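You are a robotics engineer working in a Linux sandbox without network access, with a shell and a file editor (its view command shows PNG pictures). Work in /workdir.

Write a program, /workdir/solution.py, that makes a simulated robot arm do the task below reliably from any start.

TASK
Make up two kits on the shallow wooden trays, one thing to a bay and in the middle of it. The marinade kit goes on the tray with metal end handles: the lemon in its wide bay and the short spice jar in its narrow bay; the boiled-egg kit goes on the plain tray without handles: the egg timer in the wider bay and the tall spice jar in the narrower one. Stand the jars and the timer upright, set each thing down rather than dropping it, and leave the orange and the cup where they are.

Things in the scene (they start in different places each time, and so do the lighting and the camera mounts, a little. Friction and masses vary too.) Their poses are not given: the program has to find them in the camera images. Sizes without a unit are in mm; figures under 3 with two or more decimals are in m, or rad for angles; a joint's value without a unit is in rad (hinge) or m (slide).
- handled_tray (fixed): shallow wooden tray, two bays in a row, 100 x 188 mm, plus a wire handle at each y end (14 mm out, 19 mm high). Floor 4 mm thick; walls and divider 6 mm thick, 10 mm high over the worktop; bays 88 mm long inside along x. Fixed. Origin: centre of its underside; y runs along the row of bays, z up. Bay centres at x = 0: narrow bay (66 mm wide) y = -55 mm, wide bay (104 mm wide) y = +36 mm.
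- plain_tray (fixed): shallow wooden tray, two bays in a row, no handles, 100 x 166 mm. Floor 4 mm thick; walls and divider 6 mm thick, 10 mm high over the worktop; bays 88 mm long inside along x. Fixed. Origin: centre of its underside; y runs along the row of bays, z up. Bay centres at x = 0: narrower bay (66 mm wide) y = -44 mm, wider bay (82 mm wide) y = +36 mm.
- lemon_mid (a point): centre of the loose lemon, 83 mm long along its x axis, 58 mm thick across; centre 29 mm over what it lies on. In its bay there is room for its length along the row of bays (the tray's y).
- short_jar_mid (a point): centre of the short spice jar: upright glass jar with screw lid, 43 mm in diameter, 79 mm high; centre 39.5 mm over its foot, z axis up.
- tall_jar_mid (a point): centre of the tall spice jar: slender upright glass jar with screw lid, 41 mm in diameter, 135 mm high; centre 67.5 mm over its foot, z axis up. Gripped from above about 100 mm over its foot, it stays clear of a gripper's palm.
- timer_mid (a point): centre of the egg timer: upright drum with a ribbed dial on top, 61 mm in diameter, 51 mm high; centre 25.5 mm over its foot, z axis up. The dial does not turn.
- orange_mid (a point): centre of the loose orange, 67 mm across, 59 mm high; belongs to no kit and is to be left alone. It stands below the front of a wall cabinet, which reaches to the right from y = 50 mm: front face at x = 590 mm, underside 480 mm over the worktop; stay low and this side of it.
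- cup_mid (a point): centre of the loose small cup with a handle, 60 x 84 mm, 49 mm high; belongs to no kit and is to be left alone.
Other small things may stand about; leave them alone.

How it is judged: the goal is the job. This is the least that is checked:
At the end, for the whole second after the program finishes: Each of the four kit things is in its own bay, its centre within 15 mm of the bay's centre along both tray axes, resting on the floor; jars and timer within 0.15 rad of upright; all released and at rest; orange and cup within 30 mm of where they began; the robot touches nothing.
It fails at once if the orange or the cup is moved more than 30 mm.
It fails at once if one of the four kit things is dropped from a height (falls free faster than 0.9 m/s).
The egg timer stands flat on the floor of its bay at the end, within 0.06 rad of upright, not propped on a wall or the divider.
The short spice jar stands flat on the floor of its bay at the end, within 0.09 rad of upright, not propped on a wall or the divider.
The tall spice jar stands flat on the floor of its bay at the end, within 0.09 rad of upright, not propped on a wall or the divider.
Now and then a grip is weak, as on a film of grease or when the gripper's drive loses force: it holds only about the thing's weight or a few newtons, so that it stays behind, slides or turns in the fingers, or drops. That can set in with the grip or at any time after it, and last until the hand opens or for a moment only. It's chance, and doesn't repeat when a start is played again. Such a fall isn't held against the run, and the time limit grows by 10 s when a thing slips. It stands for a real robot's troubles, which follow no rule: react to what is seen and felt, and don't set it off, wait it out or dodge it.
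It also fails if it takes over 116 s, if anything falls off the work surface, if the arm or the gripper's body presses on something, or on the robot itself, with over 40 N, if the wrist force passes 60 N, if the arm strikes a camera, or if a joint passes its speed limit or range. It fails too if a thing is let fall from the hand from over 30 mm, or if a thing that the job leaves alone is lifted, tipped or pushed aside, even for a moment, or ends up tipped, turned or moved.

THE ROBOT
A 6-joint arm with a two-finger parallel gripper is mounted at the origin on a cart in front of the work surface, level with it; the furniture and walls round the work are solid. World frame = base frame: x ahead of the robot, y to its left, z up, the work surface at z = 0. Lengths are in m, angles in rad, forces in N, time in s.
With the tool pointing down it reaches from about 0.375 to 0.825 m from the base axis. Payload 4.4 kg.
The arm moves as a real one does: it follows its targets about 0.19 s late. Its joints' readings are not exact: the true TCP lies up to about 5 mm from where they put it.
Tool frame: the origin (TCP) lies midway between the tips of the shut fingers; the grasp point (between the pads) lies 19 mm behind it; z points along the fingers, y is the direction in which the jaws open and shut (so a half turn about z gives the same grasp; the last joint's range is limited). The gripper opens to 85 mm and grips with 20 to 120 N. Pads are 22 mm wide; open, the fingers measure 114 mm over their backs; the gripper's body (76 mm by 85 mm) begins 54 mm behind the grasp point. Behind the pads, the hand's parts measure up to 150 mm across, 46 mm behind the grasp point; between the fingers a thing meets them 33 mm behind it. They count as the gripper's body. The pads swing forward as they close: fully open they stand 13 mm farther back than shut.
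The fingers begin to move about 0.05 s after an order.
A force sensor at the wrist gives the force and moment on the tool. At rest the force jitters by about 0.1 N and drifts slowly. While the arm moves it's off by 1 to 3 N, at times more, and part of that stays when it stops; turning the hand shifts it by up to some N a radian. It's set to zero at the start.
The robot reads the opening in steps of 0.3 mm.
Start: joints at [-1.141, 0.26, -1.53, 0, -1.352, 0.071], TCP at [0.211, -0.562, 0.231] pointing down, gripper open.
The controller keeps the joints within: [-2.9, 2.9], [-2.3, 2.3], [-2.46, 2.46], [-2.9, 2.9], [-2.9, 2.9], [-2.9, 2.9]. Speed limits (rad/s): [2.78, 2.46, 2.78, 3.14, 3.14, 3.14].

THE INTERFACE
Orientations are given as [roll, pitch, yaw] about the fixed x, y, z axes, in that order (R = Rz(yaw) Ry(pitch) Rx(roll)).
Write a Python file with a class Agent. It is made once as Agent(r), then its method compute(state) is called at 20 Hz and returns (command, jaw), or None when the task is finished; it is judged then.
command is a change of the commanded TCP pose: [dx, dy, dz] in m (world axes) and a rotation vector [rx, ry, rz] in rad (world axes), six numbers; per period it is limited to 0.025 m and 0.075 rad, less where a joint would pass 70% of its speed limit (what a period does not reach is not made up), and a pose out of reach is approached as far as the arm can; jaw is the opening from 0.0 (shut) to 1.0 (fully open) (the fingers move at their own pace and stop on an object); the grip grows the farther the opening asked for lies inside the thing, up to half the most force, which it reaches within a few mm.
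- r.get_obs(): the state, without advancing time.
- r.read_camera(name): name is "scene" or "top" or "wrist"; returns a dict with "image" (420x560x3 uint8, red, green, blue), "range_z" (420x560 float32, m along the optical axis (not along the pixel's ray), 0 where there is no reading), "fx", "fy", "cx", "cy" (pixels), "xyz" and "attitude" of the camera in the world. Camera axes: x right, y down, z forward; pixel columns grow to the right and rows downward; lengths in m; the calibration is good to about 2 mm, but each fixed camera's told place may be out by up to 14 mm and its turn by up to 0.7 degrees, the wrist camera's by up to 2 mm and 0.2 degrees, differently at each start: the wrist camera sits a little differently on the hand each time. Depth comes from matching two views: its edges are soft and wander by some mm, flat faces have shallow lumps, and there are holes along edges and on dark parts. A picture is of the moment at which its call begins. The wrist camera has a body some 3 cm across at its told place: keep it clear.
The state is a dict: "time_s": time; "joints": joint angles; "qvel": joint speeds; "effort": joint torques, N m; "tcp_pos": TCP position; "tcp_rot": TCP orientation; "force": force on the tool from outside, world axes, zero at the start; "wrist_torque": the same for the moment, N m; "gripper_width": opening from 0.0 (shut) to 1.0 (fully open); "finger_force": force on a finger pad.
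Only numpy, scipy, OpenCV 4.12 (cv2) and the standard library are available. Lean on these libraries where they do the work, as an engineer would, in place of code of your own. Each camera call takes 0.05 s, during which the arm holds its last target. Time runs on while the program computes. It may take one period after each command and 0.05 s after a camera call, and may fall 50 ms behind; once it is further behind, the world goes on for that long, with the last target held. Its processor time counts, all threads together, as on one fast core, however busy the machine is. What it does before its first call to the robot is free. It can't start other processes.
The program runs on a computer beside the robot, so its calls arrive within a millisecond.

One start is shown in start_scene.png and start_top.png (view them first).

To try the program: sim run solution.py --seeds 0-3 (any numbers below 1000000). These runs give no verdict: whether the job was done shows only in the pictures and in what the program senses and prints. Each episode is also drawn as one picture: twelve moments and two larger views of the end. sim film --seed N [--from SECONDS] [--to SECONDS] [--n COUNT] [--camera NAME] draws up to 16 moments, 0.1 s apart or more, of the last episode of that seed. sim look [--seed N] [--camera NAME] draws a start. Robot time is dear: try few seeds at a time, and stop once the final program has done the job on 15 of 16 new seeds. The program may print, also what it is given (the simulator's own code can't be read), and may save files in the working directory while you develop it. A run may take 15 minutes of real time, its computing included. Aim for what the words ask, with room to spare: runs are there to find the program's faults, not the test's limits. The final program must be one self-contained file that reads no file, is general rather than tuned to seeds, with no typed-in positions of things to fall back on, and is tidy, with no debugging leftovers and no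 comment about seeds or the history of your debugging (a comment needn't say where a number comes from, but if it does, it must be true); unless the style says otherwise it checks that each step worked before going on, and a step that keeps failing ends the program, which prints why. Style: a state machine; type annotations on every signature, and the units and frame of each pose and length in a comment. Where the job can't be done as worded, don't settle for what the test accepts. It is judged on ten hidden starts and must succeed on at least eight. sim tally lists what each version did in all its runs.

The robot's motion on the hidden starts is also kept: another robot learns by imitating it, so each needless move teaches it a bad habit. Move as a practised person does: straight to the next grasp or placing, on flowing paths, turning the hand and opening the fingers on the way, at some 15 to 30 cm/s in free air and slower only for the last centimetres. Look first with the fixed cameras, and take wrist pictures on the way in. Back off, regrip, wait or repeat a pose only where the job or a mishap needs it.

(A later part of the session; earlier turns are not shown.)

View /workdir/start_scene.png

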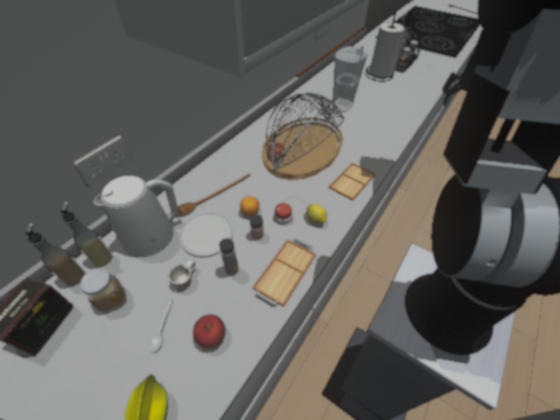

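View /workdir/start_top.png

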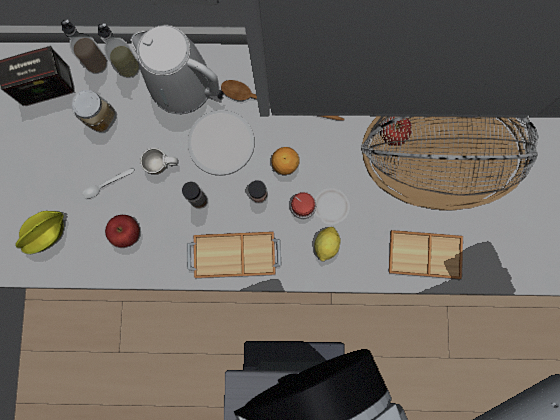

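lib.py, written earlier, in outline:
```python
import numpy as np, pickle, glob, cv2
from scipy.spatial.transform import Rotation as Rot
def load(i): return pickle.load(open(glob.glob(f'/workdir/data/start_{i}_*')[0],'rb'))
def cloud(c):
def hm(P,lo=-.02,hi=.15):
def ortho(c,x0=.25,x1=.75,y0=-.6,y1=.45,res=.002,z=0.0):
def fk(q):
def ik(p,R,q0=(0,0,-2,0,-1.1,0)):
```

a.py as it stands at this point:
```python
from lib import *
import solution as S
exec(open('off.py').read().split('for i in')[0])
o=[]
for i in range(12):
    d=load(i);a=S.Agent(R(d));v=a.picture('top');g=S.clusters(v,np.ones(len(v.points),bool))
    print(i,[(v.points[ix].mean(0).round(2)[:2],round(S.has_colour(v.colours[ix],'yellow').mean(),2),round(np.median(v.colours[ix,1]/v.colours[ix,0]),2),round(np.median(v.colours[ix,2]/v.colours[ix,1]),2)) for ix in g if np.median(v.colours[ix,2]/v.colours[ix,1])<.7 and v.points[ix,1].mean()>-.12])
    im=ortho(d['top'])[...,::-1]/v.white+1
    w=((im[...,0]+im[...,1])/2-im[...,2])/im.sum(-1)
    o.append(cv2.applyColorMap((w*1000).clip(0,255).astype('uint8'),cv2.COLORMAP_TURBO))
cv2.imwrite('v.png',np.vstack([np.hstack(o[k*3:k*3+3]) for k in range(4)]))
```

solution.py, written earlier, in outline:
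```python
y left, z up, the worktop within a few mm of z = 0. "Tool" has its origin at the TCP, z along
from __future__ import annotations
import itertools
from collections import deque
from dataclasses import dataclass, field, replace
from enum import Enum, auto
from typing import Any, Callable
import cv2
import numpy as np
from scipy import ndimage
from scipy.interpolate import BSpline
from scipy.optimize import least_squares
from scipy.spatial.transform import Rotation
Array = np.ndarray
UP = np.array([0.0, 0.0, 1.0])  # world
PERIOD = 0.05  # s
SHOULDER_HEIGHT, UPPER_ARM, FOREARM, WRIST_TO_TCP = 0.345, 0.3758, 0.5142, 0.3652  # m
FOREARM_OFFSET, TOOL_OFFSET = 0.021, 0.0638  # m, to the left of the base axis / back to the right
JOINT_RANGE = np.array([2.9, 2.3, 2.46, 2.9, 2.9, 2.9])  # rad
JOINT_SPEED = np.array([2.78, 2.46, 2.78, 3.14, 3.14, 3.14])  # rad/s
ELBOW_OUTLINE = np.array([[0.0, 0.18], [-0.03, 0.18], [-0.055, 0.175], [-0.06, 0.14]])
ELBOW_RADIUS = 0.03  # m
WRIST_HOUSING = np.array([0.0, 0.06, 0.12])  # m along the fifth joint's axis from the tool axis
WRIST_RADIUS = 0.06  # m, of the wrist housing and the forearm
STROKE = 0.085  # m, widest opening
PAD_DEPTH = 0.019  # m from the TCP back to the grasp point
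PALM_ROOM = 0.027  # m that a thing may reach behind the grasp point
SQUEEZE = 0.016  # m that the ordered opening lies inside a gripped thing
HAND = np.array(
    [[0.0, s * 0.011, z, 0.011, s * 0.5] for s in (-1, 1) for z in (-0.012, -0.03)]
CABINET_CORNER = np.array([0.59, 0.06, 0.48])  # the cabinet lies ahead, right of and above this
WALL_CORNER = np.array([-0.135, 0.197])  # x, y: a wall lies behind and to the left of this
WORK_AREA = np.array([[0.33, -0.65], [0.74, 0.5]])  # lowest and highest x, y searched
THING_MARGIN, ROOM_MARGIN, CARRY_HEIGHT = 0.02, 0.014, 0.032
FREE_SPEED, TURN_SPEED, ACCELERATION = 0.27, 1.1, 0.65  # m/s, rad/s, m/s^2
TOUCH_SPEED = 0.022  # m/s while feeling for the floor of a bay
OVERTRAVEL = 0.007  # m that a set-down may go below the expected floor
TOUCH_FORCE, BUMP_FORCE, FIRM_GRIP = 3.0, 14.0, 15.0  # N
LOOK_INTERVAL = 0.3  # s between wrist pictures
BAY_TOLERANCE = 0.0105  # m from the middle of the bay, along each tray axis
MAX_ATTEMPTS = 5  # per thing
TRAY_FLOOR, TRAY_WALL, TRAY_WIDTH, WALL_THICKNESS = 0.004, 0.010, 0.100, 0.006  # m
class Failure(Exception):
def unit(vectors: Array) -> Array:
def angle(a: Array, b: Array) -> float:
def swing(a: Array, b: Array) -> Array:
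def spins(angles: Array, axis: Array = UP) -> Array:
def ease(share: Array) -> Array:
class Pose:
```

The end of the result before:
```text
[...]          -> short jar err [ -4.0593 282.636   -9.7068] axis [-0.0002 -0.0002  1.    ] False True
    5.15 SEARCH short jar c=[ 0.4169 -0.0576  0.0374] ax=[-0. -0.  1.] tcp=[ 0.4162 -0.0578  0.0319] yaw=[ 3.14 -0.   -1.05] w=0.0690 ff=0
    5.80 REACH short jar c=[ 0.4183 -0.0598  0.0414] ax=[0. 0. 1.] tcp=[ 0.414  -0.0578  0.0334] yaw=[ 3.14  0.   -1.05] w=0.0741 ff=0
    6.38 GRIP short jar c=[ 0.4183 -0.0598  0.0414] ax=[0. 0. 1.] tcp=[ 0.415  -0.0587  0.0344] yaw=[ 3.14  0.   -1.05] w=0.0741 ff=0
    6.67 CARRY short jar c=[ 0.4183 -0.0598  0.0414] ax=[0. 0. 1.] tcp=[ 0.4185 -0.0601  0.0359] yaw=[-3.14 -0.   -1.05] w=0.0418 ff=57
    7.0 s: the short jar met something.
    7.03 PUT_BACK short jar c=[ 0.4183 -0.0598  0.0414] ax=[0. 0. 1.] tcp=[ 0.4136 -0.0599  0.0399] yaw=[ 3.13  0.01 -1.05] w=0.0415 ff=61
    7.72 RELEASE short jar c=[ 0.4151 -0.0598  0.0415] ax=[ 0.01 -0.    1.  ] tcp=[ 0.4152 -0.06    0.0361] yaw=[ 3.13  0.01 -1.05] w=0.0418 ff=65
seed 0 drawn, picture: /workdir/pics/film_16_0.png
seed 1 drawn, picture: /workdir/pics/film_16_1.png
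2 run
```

```bash
cd /workdir; cat >> lib.py <<'E'
def rd(f):
    f=open(glob.glob(f'/workdir/logs/*{f}*')[0],'rb');L=[]
    try:
        while 1: L.append(pickle.load(f))
    except Exception: return L
E
cat > show.py <<'E'
from lib import *
import sys
for l in rd(sys.argv[1]):
    if float(sys.argv[2])<=l['time_s']<=float(sys.argv[3]): print('%.2f'%l['time_s'],l['phase'][:5],(l['cmd']*1000).round(1),(l['tcp_pos']*1000).round(1),l['force'].round(1),'w%.1f ff%.0f dt%.0f fl%.1f'%(l['gripper_width']*85,l['finger_force'],l['dt']*1000,l['floor']*1000),'P'*len(l['pics']))
E
python3 show.py 92717 2.8 6; python3 show.py 83636 3 5.2
```

```text
2.87 REACH [516.1 -33.6 155. ] [496.4 -78.1 185.4] [-0.5  0.2  0.3] w72.0 ff0 dt2 fl3.4 
2.92 REACH [516.7 -27.3 146.4] [500.9 -68.5 181.1] [-0.2  0.2  0.1] w72.0 ff0 dt1 fl3.4 
2.97 REACH [516.9 -22.3 136.9] [505.2 -58.8 175.8] [-0.4  0.6  0.9] w72.0 ff0 dt1 fl3.4 
3.02 REACH [516.9 -18.9 126.9] [509.1 -49.1 169.8] [-1.8 -1.1  1. ] w72.0 ff0 dt1 fl3.4 
3.07 REACH [516.8 -16.2 110.5] [513.3 -40.2 164. ] [-1.   1.2  0.4] w72.0 ff0 dt20 fl3.4 P
3.17 REACH [516.8 -15.9 104.6] [518.8 -26.4 150.2] [-1.1  1.  -0.4] w72.0 ff0 dt1 fl3.4 
3.22 REACH [516.9 -15.8 100.2] [519.2 -22.2 142.3] [-1.6 -0.   0.8] w72.0 ff0 dt1 fl3.4 
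3.27 REACH [516.9 -15.8  96.2] [519.3 -19.3 133.6] [-0.8  0.5  0.6] w72.0 ff0 dt1 fl3.4 
3.32 REACH [516.9 -15.8  93.4] [518.7 -17.4 124.9] [-0.5 -0.6 -0.4] w72.0 ff0 dt1 fl3.4 
3.37 REACH [516.9 -15.8  92.2] [517.8 -16.3 116.8] [-1.4 -0.3 -0.6] w72.0 ff0 dt1 fl3.4 
3.42 REACH [516.9 -15.8  91.7] [517.  -15.9 109.6] [-2.2  0.1 -0.2] w72.0 ff0 dt2 fl3.4 
3.47 REACH [516.9 -15.8  91.7] [516.5 -15.9 103.7] [-1.5  0.4 -0.5] w72.0 ff0 dt1 fl3.4 
3.52 REACH [516.9 -15.8  91.7] [516.1 -15.9  99.1] [-1.   0.6 -1.1] w72.0 ff0 dt0 fl3.4 
3.57 REACH [516.9 -15.8  91.7] [516.1 -15.9  95.9] [-1.4 -0.4 -0.7] w72.0 ff0 dt1 fl3.4 
3.62 GRIP [516.9 -15.8  91.7] [516.2 -15.9  94. ] [-1.4 -0.  -1.1] w72.0 ff0 dt2 fl3.4 
3.67 GRIP [516.9 -15.8  91.7] [516.5 -15.9  93.1] [-1.3  0.2 -0.6] w72.0 ff0 dt1 fl3.4 
3.72 GRIP [516.9 -15.8  91.7] [516.9 -15.8  93. ] [-1.3  0.2 -0.3] w66.3 ff0 dt1 fl3.4 
3.77 GRIP [516.9 -15.8  91.7] [517.2 -15.8  93. ] [-1.2  0.2 -0.1] w59.1 ff0 dt1 fl3.4 
3.82 GRIP [516.9 -15.8  91.7] [517.3 -15.8  93. ] [-1.   0.2 -0.2] w51.7 ff0 dt1 fl3.4 
3.87 GRIP [516.9 -15.8  91.7] [517.4 -15.8  93. ] [-1.3  0.1 -0.3] w44.2 ff0 dt1 fl3.4 
3.92 CARRY [516.9 -15.8  93. ] [517.7 -15.8  93.1] [-0.5  2.5 22.3] w39.7 ff59 dt57 fl3.4 
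3.97 CARRY [516.9 -15.8  95. ] [517.8 -15.8  93.1] [-0.5  1.9 20.5] w39.7 ff59 dt1 fl3.4 
4.02 CARRY [516.9 -15.8  98.7] [517.8 -15.8  93.1] [-0.6  2.  20.5] w39.7 ff59 dt1 fl3.4 
4.07 CARRY [516.9 -15.8 102.7] [517.8 -15.8  93.1] [-0.6  2.  20.6] w39.7 ff59 dt1 fl3.4 
4.12 CARRY [516.9 -15.8 106.7] [517.8 -15.8  93.1] [-0.5  1.8 19.5] w39.7 ff59 dt1 fl3.4 
4.17 CARRY [516.9 -15.8 110.7] [517.7 -15.8  93.3] [-1.5  0.3 -1.6] w39.7 ff60 dt2 fl3.4 
4.22 CARRY [516.9 -15.8 114.7] [516.6 -15.9  94.1] [-0.5 -0.1 -1.8] w39.7 ff60 dt1 fl3.4 
4.27 PUT_B [516.8 -15.8 113.9] [514.2 -16.   95.7] [-1.2 -0.2 -2.1] w39.7 ff60 dt3 fl3.4 
4.32 PUT_B [516.6 -15.8 111.5] [512.2 -16.1  98.2] [-1.9  0.4 -2.5] w39.7 ff60 dt1 fl3.4 
4.37 PUT_B [516.2 -15.8 107.5] [511.6 -16.1 101.8] [-2.5  0.3 -2.5] w39.7 ff60 dt1 fl3.4 
4.42 PUT_B [515.7 -15.9 102.6] [512.9 -16.  106. ] [-2.3  0.6 -1.4] w39.7 ff60 dt1 fl3.4 
4.47 PUT_B [515.4 -15.9  99.3] [515.2 -16.  109.6] [-0.9  1.2 -1.4] w39.7 ff60 dt1 fl3.4 
4.52 PUT_B [515.2 -15.9  97.5] [516.9 -16.2 111.5] [-0.7  0.1 -0.7] w39.7 ff60 dt1 fl3.4 
4.57 PUT_B [515.1 -15.9  96.4] [516.9 -16.3 111.4] [-0.9  0.3 -1.4] w39.7 ff60 dt2 fl3.4 
4.62 PUT_B [515.  -15.9  95.3] [517.1 -16.3 110.5] [-2.1  0.  -1.3] w39.7 ff60 dt0 fl3.4 
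4.67 PUT_B [514.9 -15.9  94.2] [518.5 -16.2 108.8] [-1.  -0.1 -1.7] w39.7 ff60 dt2 fl3.4 
4.72 PUT_B [514.8 -15.9  93.1] [519.2 -16.2 106.5] [-1.2  0.  -1.4] w39.7 ff60 dt1 fl3.4 
4.77 PUT_B [514.7 -15.9  92. ] [519.4 -16.2 103.9] [-1.5 -0.3 -1.6] w39.7 ff60 dt1 fl3.4 
4.82 PUT_B [514.6 -16.   90.9] [519.  -16.2 101.1] [-0.9  0.1 -1.9] w39.7 ff60 dt1 fl3.4 
4.87 PUT_B [514.5 -16.   89.8] [518.  -16.2  98.2] [-1.  -0.1 -1.7] w39.7 ff60 dt1 fl3.4 
4.92 PUT_B [514.4 -16.   88.7] [516.7 -16.3  95.6] [-0.9  0.3 -1.8] w39.7 ff60 dt1 fl3.4 
4.97 PUT_B [514.3 -16.   87.6] [515.6 -16.4  93.5] [-1.3  0.2 -1.7] w39.7 ff60 dt1 fl3.4 
5.02 RELEA [514.3 -16.   92.8] [515.6 -16.5  92.8] [-5.9  4.9 85.8] w39.7 ff68 dt3 fl3.4 
3.00 REACH [416.  -57.6  32. ] [418.3 -59.1  60.2] [ 0.1  0.7 -0.4] w74.1 ff0 dt1 fl2.8 
3.05 REACH [416.  -57.6  30.8] [417.8 -58.   53.2] [ 0.5  0.1 -0.9] w74.1 ff0 dt1 fl2.8 
3.10 REACH [416.  -57.6  30.8] [417.3 -57.5  47.1] [ 0.6  0.7 -0.6] w74.1 ff0 dt1 fl2.8 
3.15 REACH [416.  -57.6  30.8] [416.8 -57.5  42.1] [0.9 0.8 0. ] w74.1 ff0 dt1 fl2.8 
3.20 REACH [416.  -57.6  30.8] [416.4 -57.4  38.1] [ 1.3  0.7 -0.9] w74.1 ff0 dt1 fl2.8 
3.25 REACH [416.  -57.6  30.8] [416.  -57.4  35.3] [ 1.1  1.1 -0.9] w74.1 ff0 dt1 fl2.8 
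3.30 GRIP [416.  -57.6  30.8] [415.8 -57.4  33.5] [ 0.5  0.7 -0.4] w74.1 ff0 dt1 fl2.8 
3.35 GRIP [416.  -57.6  30.8] [415.8 -57.4  32.6] [ 0.2  0.5 -0.3] w74.1 ff0 dt1 fl2.8 
3.40 GRIP [416.  -57.6  30.8] [416.1 -57.4  32.3] [0.6 0.6 0. ] w68.4 ff0 dt1 fl2.8 
3.45 GRIP [416.  -57.6  30.8] [416.3 -57.4  32.3] [0.6 0.9 0.3] w61.2 ff0 dt1 fl2.8 
3.50 GRIP [416.  -57.6  30.8] [416.5 -57.4  32.3] [0.7 0.9 0. ] w53.7 ff0 dt1 fl2.8 
3.55 GRIP [416.  -57.6  30.8] [416.6 -57.5  32.3] [ 0.9  1.  -0.1] w46.3 ff0 dt1 fl2.8 
3.60 CARRY [416.  -57.6  32.1] [416.8 -57.5  32.5] [-6.2  2.  40.7] w41.8 ff56 dt59 fl2.8 
3.65 CARRY [416.  -57.6  34.1] [416.8 -57.5  32.5] [-6.4  1.9 37.7] w41.8 ff56 dt0 fl2.8 
3.70 CARRY [416.  -57.6  37.8] [416.8 -57.5  32.5] [-6.4  1.9 37.8] w41.8 ff56 dt2 fl2.8 
3.75 CARRY [416.  -57.6  41.8] [416.8 -57.5  32.5] [-6.3  1.9 37.8] w41.8 ff56 dt2 fl2.8 
3.80 CARRY [416.  -57.6  45.8] [416.8 -57.5  32.5] [-6.1  1.5 29.8] w41.8 ff56 dt1 fl2.8 
3.85 CARRY [416.  -57.6  49.8] [416.7 -57.5  32.9] [ 1.6  0.9 -2.6] w41.8 ff61 dt0 fl2.8 
3.90 CARRY [416.  -57.6  53.8] [415.5 -57.4  34. ] [ 0.8  0.8 -2.4] w41.8 ff61 dt1 fl2.8 
3.95 PUT_B [415.9 -57.6  53. ] [413.6 -57.3  36. ] [-0.1  0.5 -3.5] w41.8 ff61 dt2 fl2.8 
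4.00 PUT_B [415.7 -57.6  50.6] [412.  -57.3  39. ] [ 0.2  0.9 -2.9] w41.8 ff61 dt1 fl2.8 
4.05 PUT_B [415.3 -57.5  46.5] [411.5 -57.3  42.7] [ 0.5  1.2 -1.9] w41.8 ff61 dt1 fl2.8 
4.10 PUT_B [414.9 -57.5  42.6] [412.2 -57.3  46.2] [ 0.   0.9 -2. ] w41.8 ff61 dt1 fl2.8 
4.15 PUT_B [414.7 -57.5  40.2] [413.9 -57.3  49. ] [ 1.1  0.6 -1. ] w41.8 ff61 dt2 fl2.8 
4.20 PUT_B [414.5 -57.5  39. ] [415.2 -57.5  50.4] [ 1.   0.5 -1. ] w41.8 ff61 dt0 fl2.8 
4.25 PUT_B [414.4 -57.4  38. ] [415.3 -57.8  50.3] [ 1.1  0.2 -1.4] w41.8 ff61 dt0 fl2.8 
4.30 PUT_B [414.3 -57.4  36.9] [415.1 -57.8  48.9] [ 0.4  0.9 -1.6] w41.8 ff61 dt1 fl2.8 
4.35 PUT_B [414.2 -57.4  35.8] [415.7 -57.8  46.6] [ 1.1  0.7 -1.6] w41.8 ff61 dt1 fl2.8 
4.40 PUT_B [414.1 -57.4  34.7] [415.5 -57.8  43.9] [ 0.8  0.8 -1.3] w41.8 ff61 dt1 fl2.8 
4.45 PUT_B [414.  -57.4  33.6] [414.9 -57.8  41.1] [ 0.6  0.5 -1.8] w41.8 ff61 dt3 fl2.8 
4.50 PUT_B [413.9 -57.4  32.5] [414.3 -57.8  38.7] [ 0.8  0.8 -1.8] w41.8 ff61 dt1 fl2.8 
4.55 PUT_B [413.8 -57.4  31.4] [414.1 -57.8  36.8] [ 1.2  0.9 -1.9] w41.8 ff61 dt1 fl2.8 
4.60 PUT_B [413.7 -57.4  30.3] [414.2 -57.8  35.4] [ 0.8  0.6 -1.8] w41.8 ff61 dt2 fl2.8 
4.65 PUT_B [413.6 -57.3  29.2] [414.6 -57.8  34.6] [ 0.9  0.4 -1.9] w41.8 ff61 dt1 fl2.8 
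4.70 PUT_B [413.6 -57.3  29. ] [415.2 -57.8  34. ] [ 0.8  0.4 -2.2] w41.8 ff61 dt2 fl2.8 
4.75 PUT_B [413.6 -57.3  29. ] [415.9 -57.8  33.6] [ 0.9  0.9 -1.7] w41.8 ff61 dt1 fl2.8 
4.80 PUT_B [413.6 -57.3  29. ] [416.5 -57.8  33.3] [ 0.9  0.9 -1.7] w41.8 ff61 dt0 fl2.8 
4.85 PUT_B [413.6 -57.3  29. ] [416.9 -57.9  32.9] [ 1.   0.7 -1.6] w41.8 ff61 dt1 fl2.8 
4.90 RELEA [413.6 -57.3  32.6] [417.  -57.9  32.6] [-2.8  0.1 14. ] w41.8 ff62 dt3 fl2.8 
4.95 RELEA [413.6 -57.3  32.6] [417.  -57.9  32.5] [-3.4  1.3 42.6] w41.8 ff64 dt1 fl2.8 
5.00 RELEA [413.6 -57.3  32.6] [416.8 -57.8  32.3] [1.2 0.5 1.2] w47.5 ff0 dt1 fl2.8 
5.05 RELEA [413.6 -57.3  32.6] [416.6 -57.8  32.2] [0.5 0.6 0.2] w54.6 ff0 dt1 fl2.8 
5.10 RELEA [413.6 -57.3  32.6] [416.5 -57.8  32.1] [0.8 0.9 0.1] w62.1 ff0 dt1 fl2.8 
5.15 SEARC [413.6 -57.3  32.6] [416.2 -57.8  31.9] [0.9 0.7 0.5] w69.0 ff0 dt11 fl2.6 P
```

```bash
cd /workdir; cat > h2.py <<'E'

_B2=Agent
class Agent(_B2):
    g=None
    def gen(s):
        a=s.arm; Z=np.zeros(6)
        def pr(t): print(t,'%.2f jaw %.2f w %.2f ff %.1f z %.2f'%(a.time,a.jaw*1e3,a.opening*1e3,a.grip_force,a.pose.pos[2]*1e3),a.forces[-1].round(1))
        a.jaw=2*s.target.solid.kind.radius+.003
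        for k in range(7): yield Z
        while a.grip_force<12:
            a.jaw-=.0005; yield Z; pr('close')
        for k in range(3): yield Z; pr('hold')
        j=a.jaw
        for k in range(12): yield np.array([0,0,.001,0,0,0])
        for d in (-.001,-.002,-.003,-.005,-.012,-.003,0,.0005):
            a.jaw=j+d
            for k in range(4):
                yield Z; pr('step')
        a.jaw=j
        for k in range(20):
            yield np.array([0,0,-.0008,0,0,0])
            if k>10: pr('down')
        for k in range(6): yield Z; pr('wait')
        a.jaw=.07
        for k in range(6): yield Z; pr('open')
    def compute(s,st):
        if s.phase is Phase.GRIP:
            s.arm.read(st)
            s.g=s.g or s.gen(); c=next(s.g,None)
            return None if c is None else (c,s.arm.jaw/STROKE)
        c=super().compute(st)
        return (c[0],1.0) if s.phase is Phase.GRIP else c
E
cat solution.py harness.py h2.py > dev.py; sim run dev.py --seeds 1
```

```bash
cd /workdir; cat > a.py <<'E'
from lib import *
import solution as S
L=rd('83636');o=[]
for l in L:
  for n,st,c in l['pics']:
    if n!='wrist':continue
    h=S.Pose(st['tcp_pos'],Rot.from_euler('xyz',st['tcp_rot']).as_matrix())
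    v=S.View(c,h,st['gripper_width']*.085,l['floor'],None)
    so=S.Solid(S.KINDS[1],*l['things'][1][:2])
    print('%.2f'%l['time_s'],'fl %.4f'%v.floor,so.centre,np.round(v.evidence(so),2),len(v.around(so,.012)),l['trays'][0],l['dt'])
    im=c['image'][...,::-1].copy();P=v.around(so,.012)
    if len(P):
        px=v.pixels(P)[0].round().astype(int);im[px[:,1].clip(0,419),px[:,0].clip(0,559)]=(0,255,0)
    o.append(im)
cv2.imwrite('v.png',np.vstack([np.hstack(o[-6:-3]),np.hstack(o[-3:])]))
E
python3 a.py
```

View /workdir/v.png

```text
seed 1: ran (9.31 s, 0.26 s of it while the program computed)
  peaks (forces smoothed over 0.04 s; joint_speed as a share of its limit): {'wrist_N': 54.96, 'joint_speed': 0.24}
  printed:
    /workdir/logs/1799222442815636483.pkl
    0.00 REACH short jar c=[ 0.4159 -0.0493  0.0373] ax=[0. 0. 1.] tcp=[ 0.2106 -0.5615  0.2307] yaw=[ 3.14  0.   -1.21] w=0.0851 ff=0
    3.31 GRIP short jar c=[ 0.4186 -0.0592  0.0416] ax=[0. 0. 1.] tcp=[ 0.4181 -0.0592  0.0373] yaw=[ 3.14  0.   -1.05] w=0.0741 ff=0
    close 3.76 jaw 44.50 w 45.09 ff 0.0 z 36.31 [ 0.8  0.9 -0.2]
    close 3.81 jaw 44.00 w 44.49 ff 0.0 z 36.31 [ 0.7  1.  -0.2]
    close 3.86 jaw 43.50 w 43.89 ff 0.4 z 36.31 [-0.   1.   0.1]
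    close 3.91 jaw 43.00 w 43.59 ff 0.2 z 36.37 [ 0.1  0.7 -0.1]
    close 3.96 jaw 42.50 w 43.00 ff 0.8 z 36.38 [-0.7  0.3  1. ]
    close 4.01 jaw 42.00 w 42.70 ff 6.1 z 36.39 [-1.5  0.1  4. ]
    close 4.06 jaw 41.50 w 42.40 ff 18.4 z 36.41 [-3.1 -0.3 10.5]
    hold 4.11 jaw 41.50 w 42.10 ff 31.5 z 36.43 [-4.9 -0.5 17.8]
    hold 4.16 jaw 41.50 w 42.10 ff 31.5 z 36.43 [-5.1 -0.5 17.9]
    hold 4.21 jaw 41.50 w 42.10 ff 31.5 z 36.43 [-5.  -0.5 17.9]
    step 4.86 jaw 40.50 w 42.10 ff 31.9 z 42.14 [ 0.9  0.8 -1.8]
    step 4.91 jaw 40.50 w 41.80 ff 59.9 z 43.68 [ 0.5  0.6 -2. ]
    step 4.96 jaw 40.50 w 41.80 ff 59.9 z 44.97 [ 0.4  0.3 -1.9]
    step 5.01 jaw 40.50 w 41.80 ff 59.9 z 45.87 [ 0.6  0.6 -1.7]
    step 5.06 jaw 39.50 w 41.80 ff 59.9 z 46.33 [ 0.6  0.8 -1.7]
    step 5.11 jaw 39.50 w 41.80 ff 60.8 z 46.41 [ 0.8  0.8 -1.9]
    step 5.16 jaw 39.50 w 41.80 ff 60.8 z 46.44 [ 0.5  0.8 -2. ]
    step 5.21 jaw 39.50 w 41.80 ff 60.8 z 46.73 [ 0.8  0.9 -1.9]
    step 5.26 jaw 38.50 w 41.80 ff 60.8 z 47.17 [ 0.6  1.2 -2.3]
    step 5.31 jaw 38.50 w 41.80 ff 60.8 z 47.62 [ 0.6  0.9 -1.9]
    step 5.36 jaw 38.50 w 41.80 ff 60.8 z 47.97 [ 0.7  0.5 -1.8]
    step 5.41 jaw 38.50 w 41.80 ff 60.8 z 48.16 [ 0.6  0.6 -1.9]
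    step 5.46 jaw 36.50 w 41.80 ff 60.8 z 48.24 [ 0.6  0.6 -1.8]
    step 5.51 jaw 36.50 w 41.80 ff 60.8 z 48.24 [ 0.6  0.6 -1.8]
    step 5.56 jaw 36.50 w 41.80 ff 60.8 z 48.24 [ 0.7  0.6 -1.8]
    step 5.61 jaw 36.50 w 41.80 ff 60.8 z 48.24 [ 0.6  0.6 -1.8]
    step 5.66 jaw 29.50 w 41.80 ff 60.8 z 48.24 [ 0.5  0.6 -1.8]
    step 5.71 jaw 29.50 w 41.80 ff 60.8 z 48.25 [ 0.5  0.6 -1.8]
    step 5.76 jaw 29.50 w 41.80 ff 60.8 z 48.24 [ 0.5  0.6 -1.8]
    step 5.81 jaw 29.50 w 41.80 ff 60.8 z 48.24 [ 0.5  0.6 -1.8]
    step 5.86 jaw 38.50 w 41.80 ff 60.8 z 48.24 [ 0.6  0.6 -1.9]
    step 5.91 jaw 38.50 w 41.80 ff 60.8 z 48.24 [ 0.5  0.6 -1.8]
    step 5.96 jaw 38.50 w 41.80 ff 60.8 z 48.24 [ 0.6  0.6 -1.8]
    step 6.01 jaw 38.50 w 41.80 ff 60.8 z 48.24 [ 0.5  0.6 -1.8]
    step 6.06 jaw 41.50 w 41.80 ff 60.8 z 48.24 [ 0.5  0.5 -1.8]
    step 6.11 jaw 41.50 w 41.80 ff 56.8 z 48.24 [ 0.5  0.6 -1.7]
    step 6.16 jaw 41.50 w 41.80 ff 56.6 z 48.24 [ 0.6  0.5 -1.8]
    step 6.21 jaw 41.50 w 41.80 ff 56.6 z 48.21 [ 0.5  0.6 -1.6]
    step 6.26 jaw 42.00 w 41.80 ff 56.6 z 48.06 [ 0.4  0.8 -1.7]
    step 6.31 jaw 42.00 w 42.10 ff 32.3 z 47.86 [ 0.4  0.7 -1.9]
    step 6.36 jaw 42.00 w 42.10 ff 31.8 z 47.65 [ 0.4  0.8 -2. ]
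    step 6.41 jaw 42.00 w 42.10 ff 31.8 z 47.49 [ 0.4  0.7 -1.8]
    down 7.01 jaw 41.50 w 42.10 ff 31.8 z 41.61 [ 0.7  0.6 -1.9]
    down 7.06 jaw 41.50 w 42.10 ff 31.8 z 40.96 [ 0.9  0.5 -2.1]
    down 7.11 jaw 41.50 w 42.10 ff 31.8 z 40.34 [ 0.5  1.  -1.8]
    down 7.16 jaw 41.50 w 42.10 ff 31.8 z 39.74 [ 0.4  1.  -2. ]
    down 7.21 jaw 41.50 w 42.10 ff 31.8 z 39.13 [ 0.4  0.5 -2. ]
    down 7.26 jaw 41.50 w 42.10 ff 31.8 z 38.50 [ 0.5  0.5 -2. ]
    down 7.31 jaw 41.50 w 42.10 ff 31.8 z 37.86 [ 0.3  0.5 -1.7]
    down 7.36 jaw 41.50 w 42.10 ff 31.8 z 37.19 [ 0.2  0.5 -1.6]
    down 7.41 jaw 41.50 w 42.10 ff 33.2 z 36.46 [-0.1  0.1 10.5]
    wait 7.46 jaw 41.50 w 42.10 ff 35.2 z 35.92 [ 0.4  0.2 34.2]
    wait 7.51 jaw 41.50 w 42.10 ff 36.4 z 35.49 [-7.4 -2.1 49.1]
    wait 7.56 jaw 41.50 w 42.10 ff 37.2 z 35.21 [-9.8 -2.  57.9]
    wait 7.61 jaw 41.50 w 42.10 ff 36.4 z 34.94 [-10.5  -4.1  44.4]
    wait 7.66 jaw 41.50 w 42.10 ff 37.2 z 34.87 [-10.2  -3.7  58.6]
    wait 7.71 jaw 41.50 w 42.10 ff 35.3 z 34.71 [-9.2 -3.8 37.9]
    open 7.76 jaw 70.00 w 42.10 ff 36.3 z 34.66 [-7.1 -3.5 48.6]
    open 7.81 jaw 70.00 w 48.07 ff 0.0 z 34.26 [1.4 1.  1.1]
    open 7.86 jaw 70.00 w 55.24 ff 0.0 z 33.66 [ 0.3  0.8 -0.1]
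    open 7.91 jaw 70.00 w 62.41 ff 0.0 z 33.09 [0.5 0.5 0.1]
    open 7.96 jaw 70.00 w 68.98 ff 0.0 z 32.58 [1.  0.7 0.4]
    open 8.01 jaw 70.00 w 69.87 ff 0.0 z 32.19 [0.7 0.7 0.3]
seed 1 drawn, picture: /workdir/pics/film_17_1.png
1 run
```

```text
0.35 fl 0.0037 [ 0.4159 -0.0493  0.0373] [0. 0.] 0 (array([ 0.414 , -0.2774,  0.1343]), 0.0, False) 0.012919704999999948
0.65 fl 0.0037 [ 0.4159 -0.0493  0.0373] [0. 0.] 0 (array([ 0.414 , -0.2774,  0.1343]), 0.0, False) 0.009894481999999982
0.95 fl 0.0036 [ 0.416  -0.0576  0.0373] [0. 0.] 0 (array([ 0.4141, -0.2857,  0.1245]), 0.003633742092617853, True) 0.014230426000000018
1.25 fl 0.0035 [ 0.416  -0.0576  0.0373] [0. 0.] 0 (array([ 0.4141, -0.2857,  0.1245]), 0.003633742092617853, True) 0.010528482000000006
1.55 fl 0.0033 [ 0.416  -0.0576  0.0373] [0. 0.] 0 (array([ 0.4141, -0.2857,  0.1245]), 0.003633742092617853, True) 0.011083473999999982
1.85 fl 0.0030 [ 0.416  -0.0576  0.0373] [0.15 0.  ] 53 (array([ 0.4141, -0.2857,  0.1245]), 0.003633742092617853, True) 0.01223437500000002
2.15 fl 0.0029 [ 0.416  -0.0576  0.0373] [0.03 0.  ] 137 (array([ 0.4141, -0.2857,  0.1245]), 0.003633742092617853, True) 0.011943175000000084
2.45 fl 0.0029 [ 0.416  -0.0576  0.0373] [0.28 0.01] 466 (array([ 0.4141, -0.2857,  0.1245]), 0.003633742092617853, True) 0.010974922000000165
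2.75 fl 0.0028 [ 0.416  -0.0576  0.0373] [0.27 0.  ] 950 (array([ 0.4141, -0.2857,  0.1245]), 0.003633742092617853, True) 0.010907822999999928
5.15 fl 0.0026 [ 0.4169 -0.0576  0.0374] [0.27 0.  ] 2245 (array([ 0.4141, -0.2857,  0.1245]), 0.003633742092617853, True) 0.010838962000000008
5.50 fl 0.0026 [ 0.4184 -0.0598  0.0413] [0.76 0.  ] 2254 (array([ 0.4141, -0.2857,  0.1245]), 0.003633742092617853, True) 0.017530529999999933
5.80 fl 0.0026 [ 0.4183 -0.0598  0.0414] [0.8 0. ] 2395 (array([ 0.4141, -0.2857,  0.1245]), 0.003633742092617853, True) 0.14554659700000006
```

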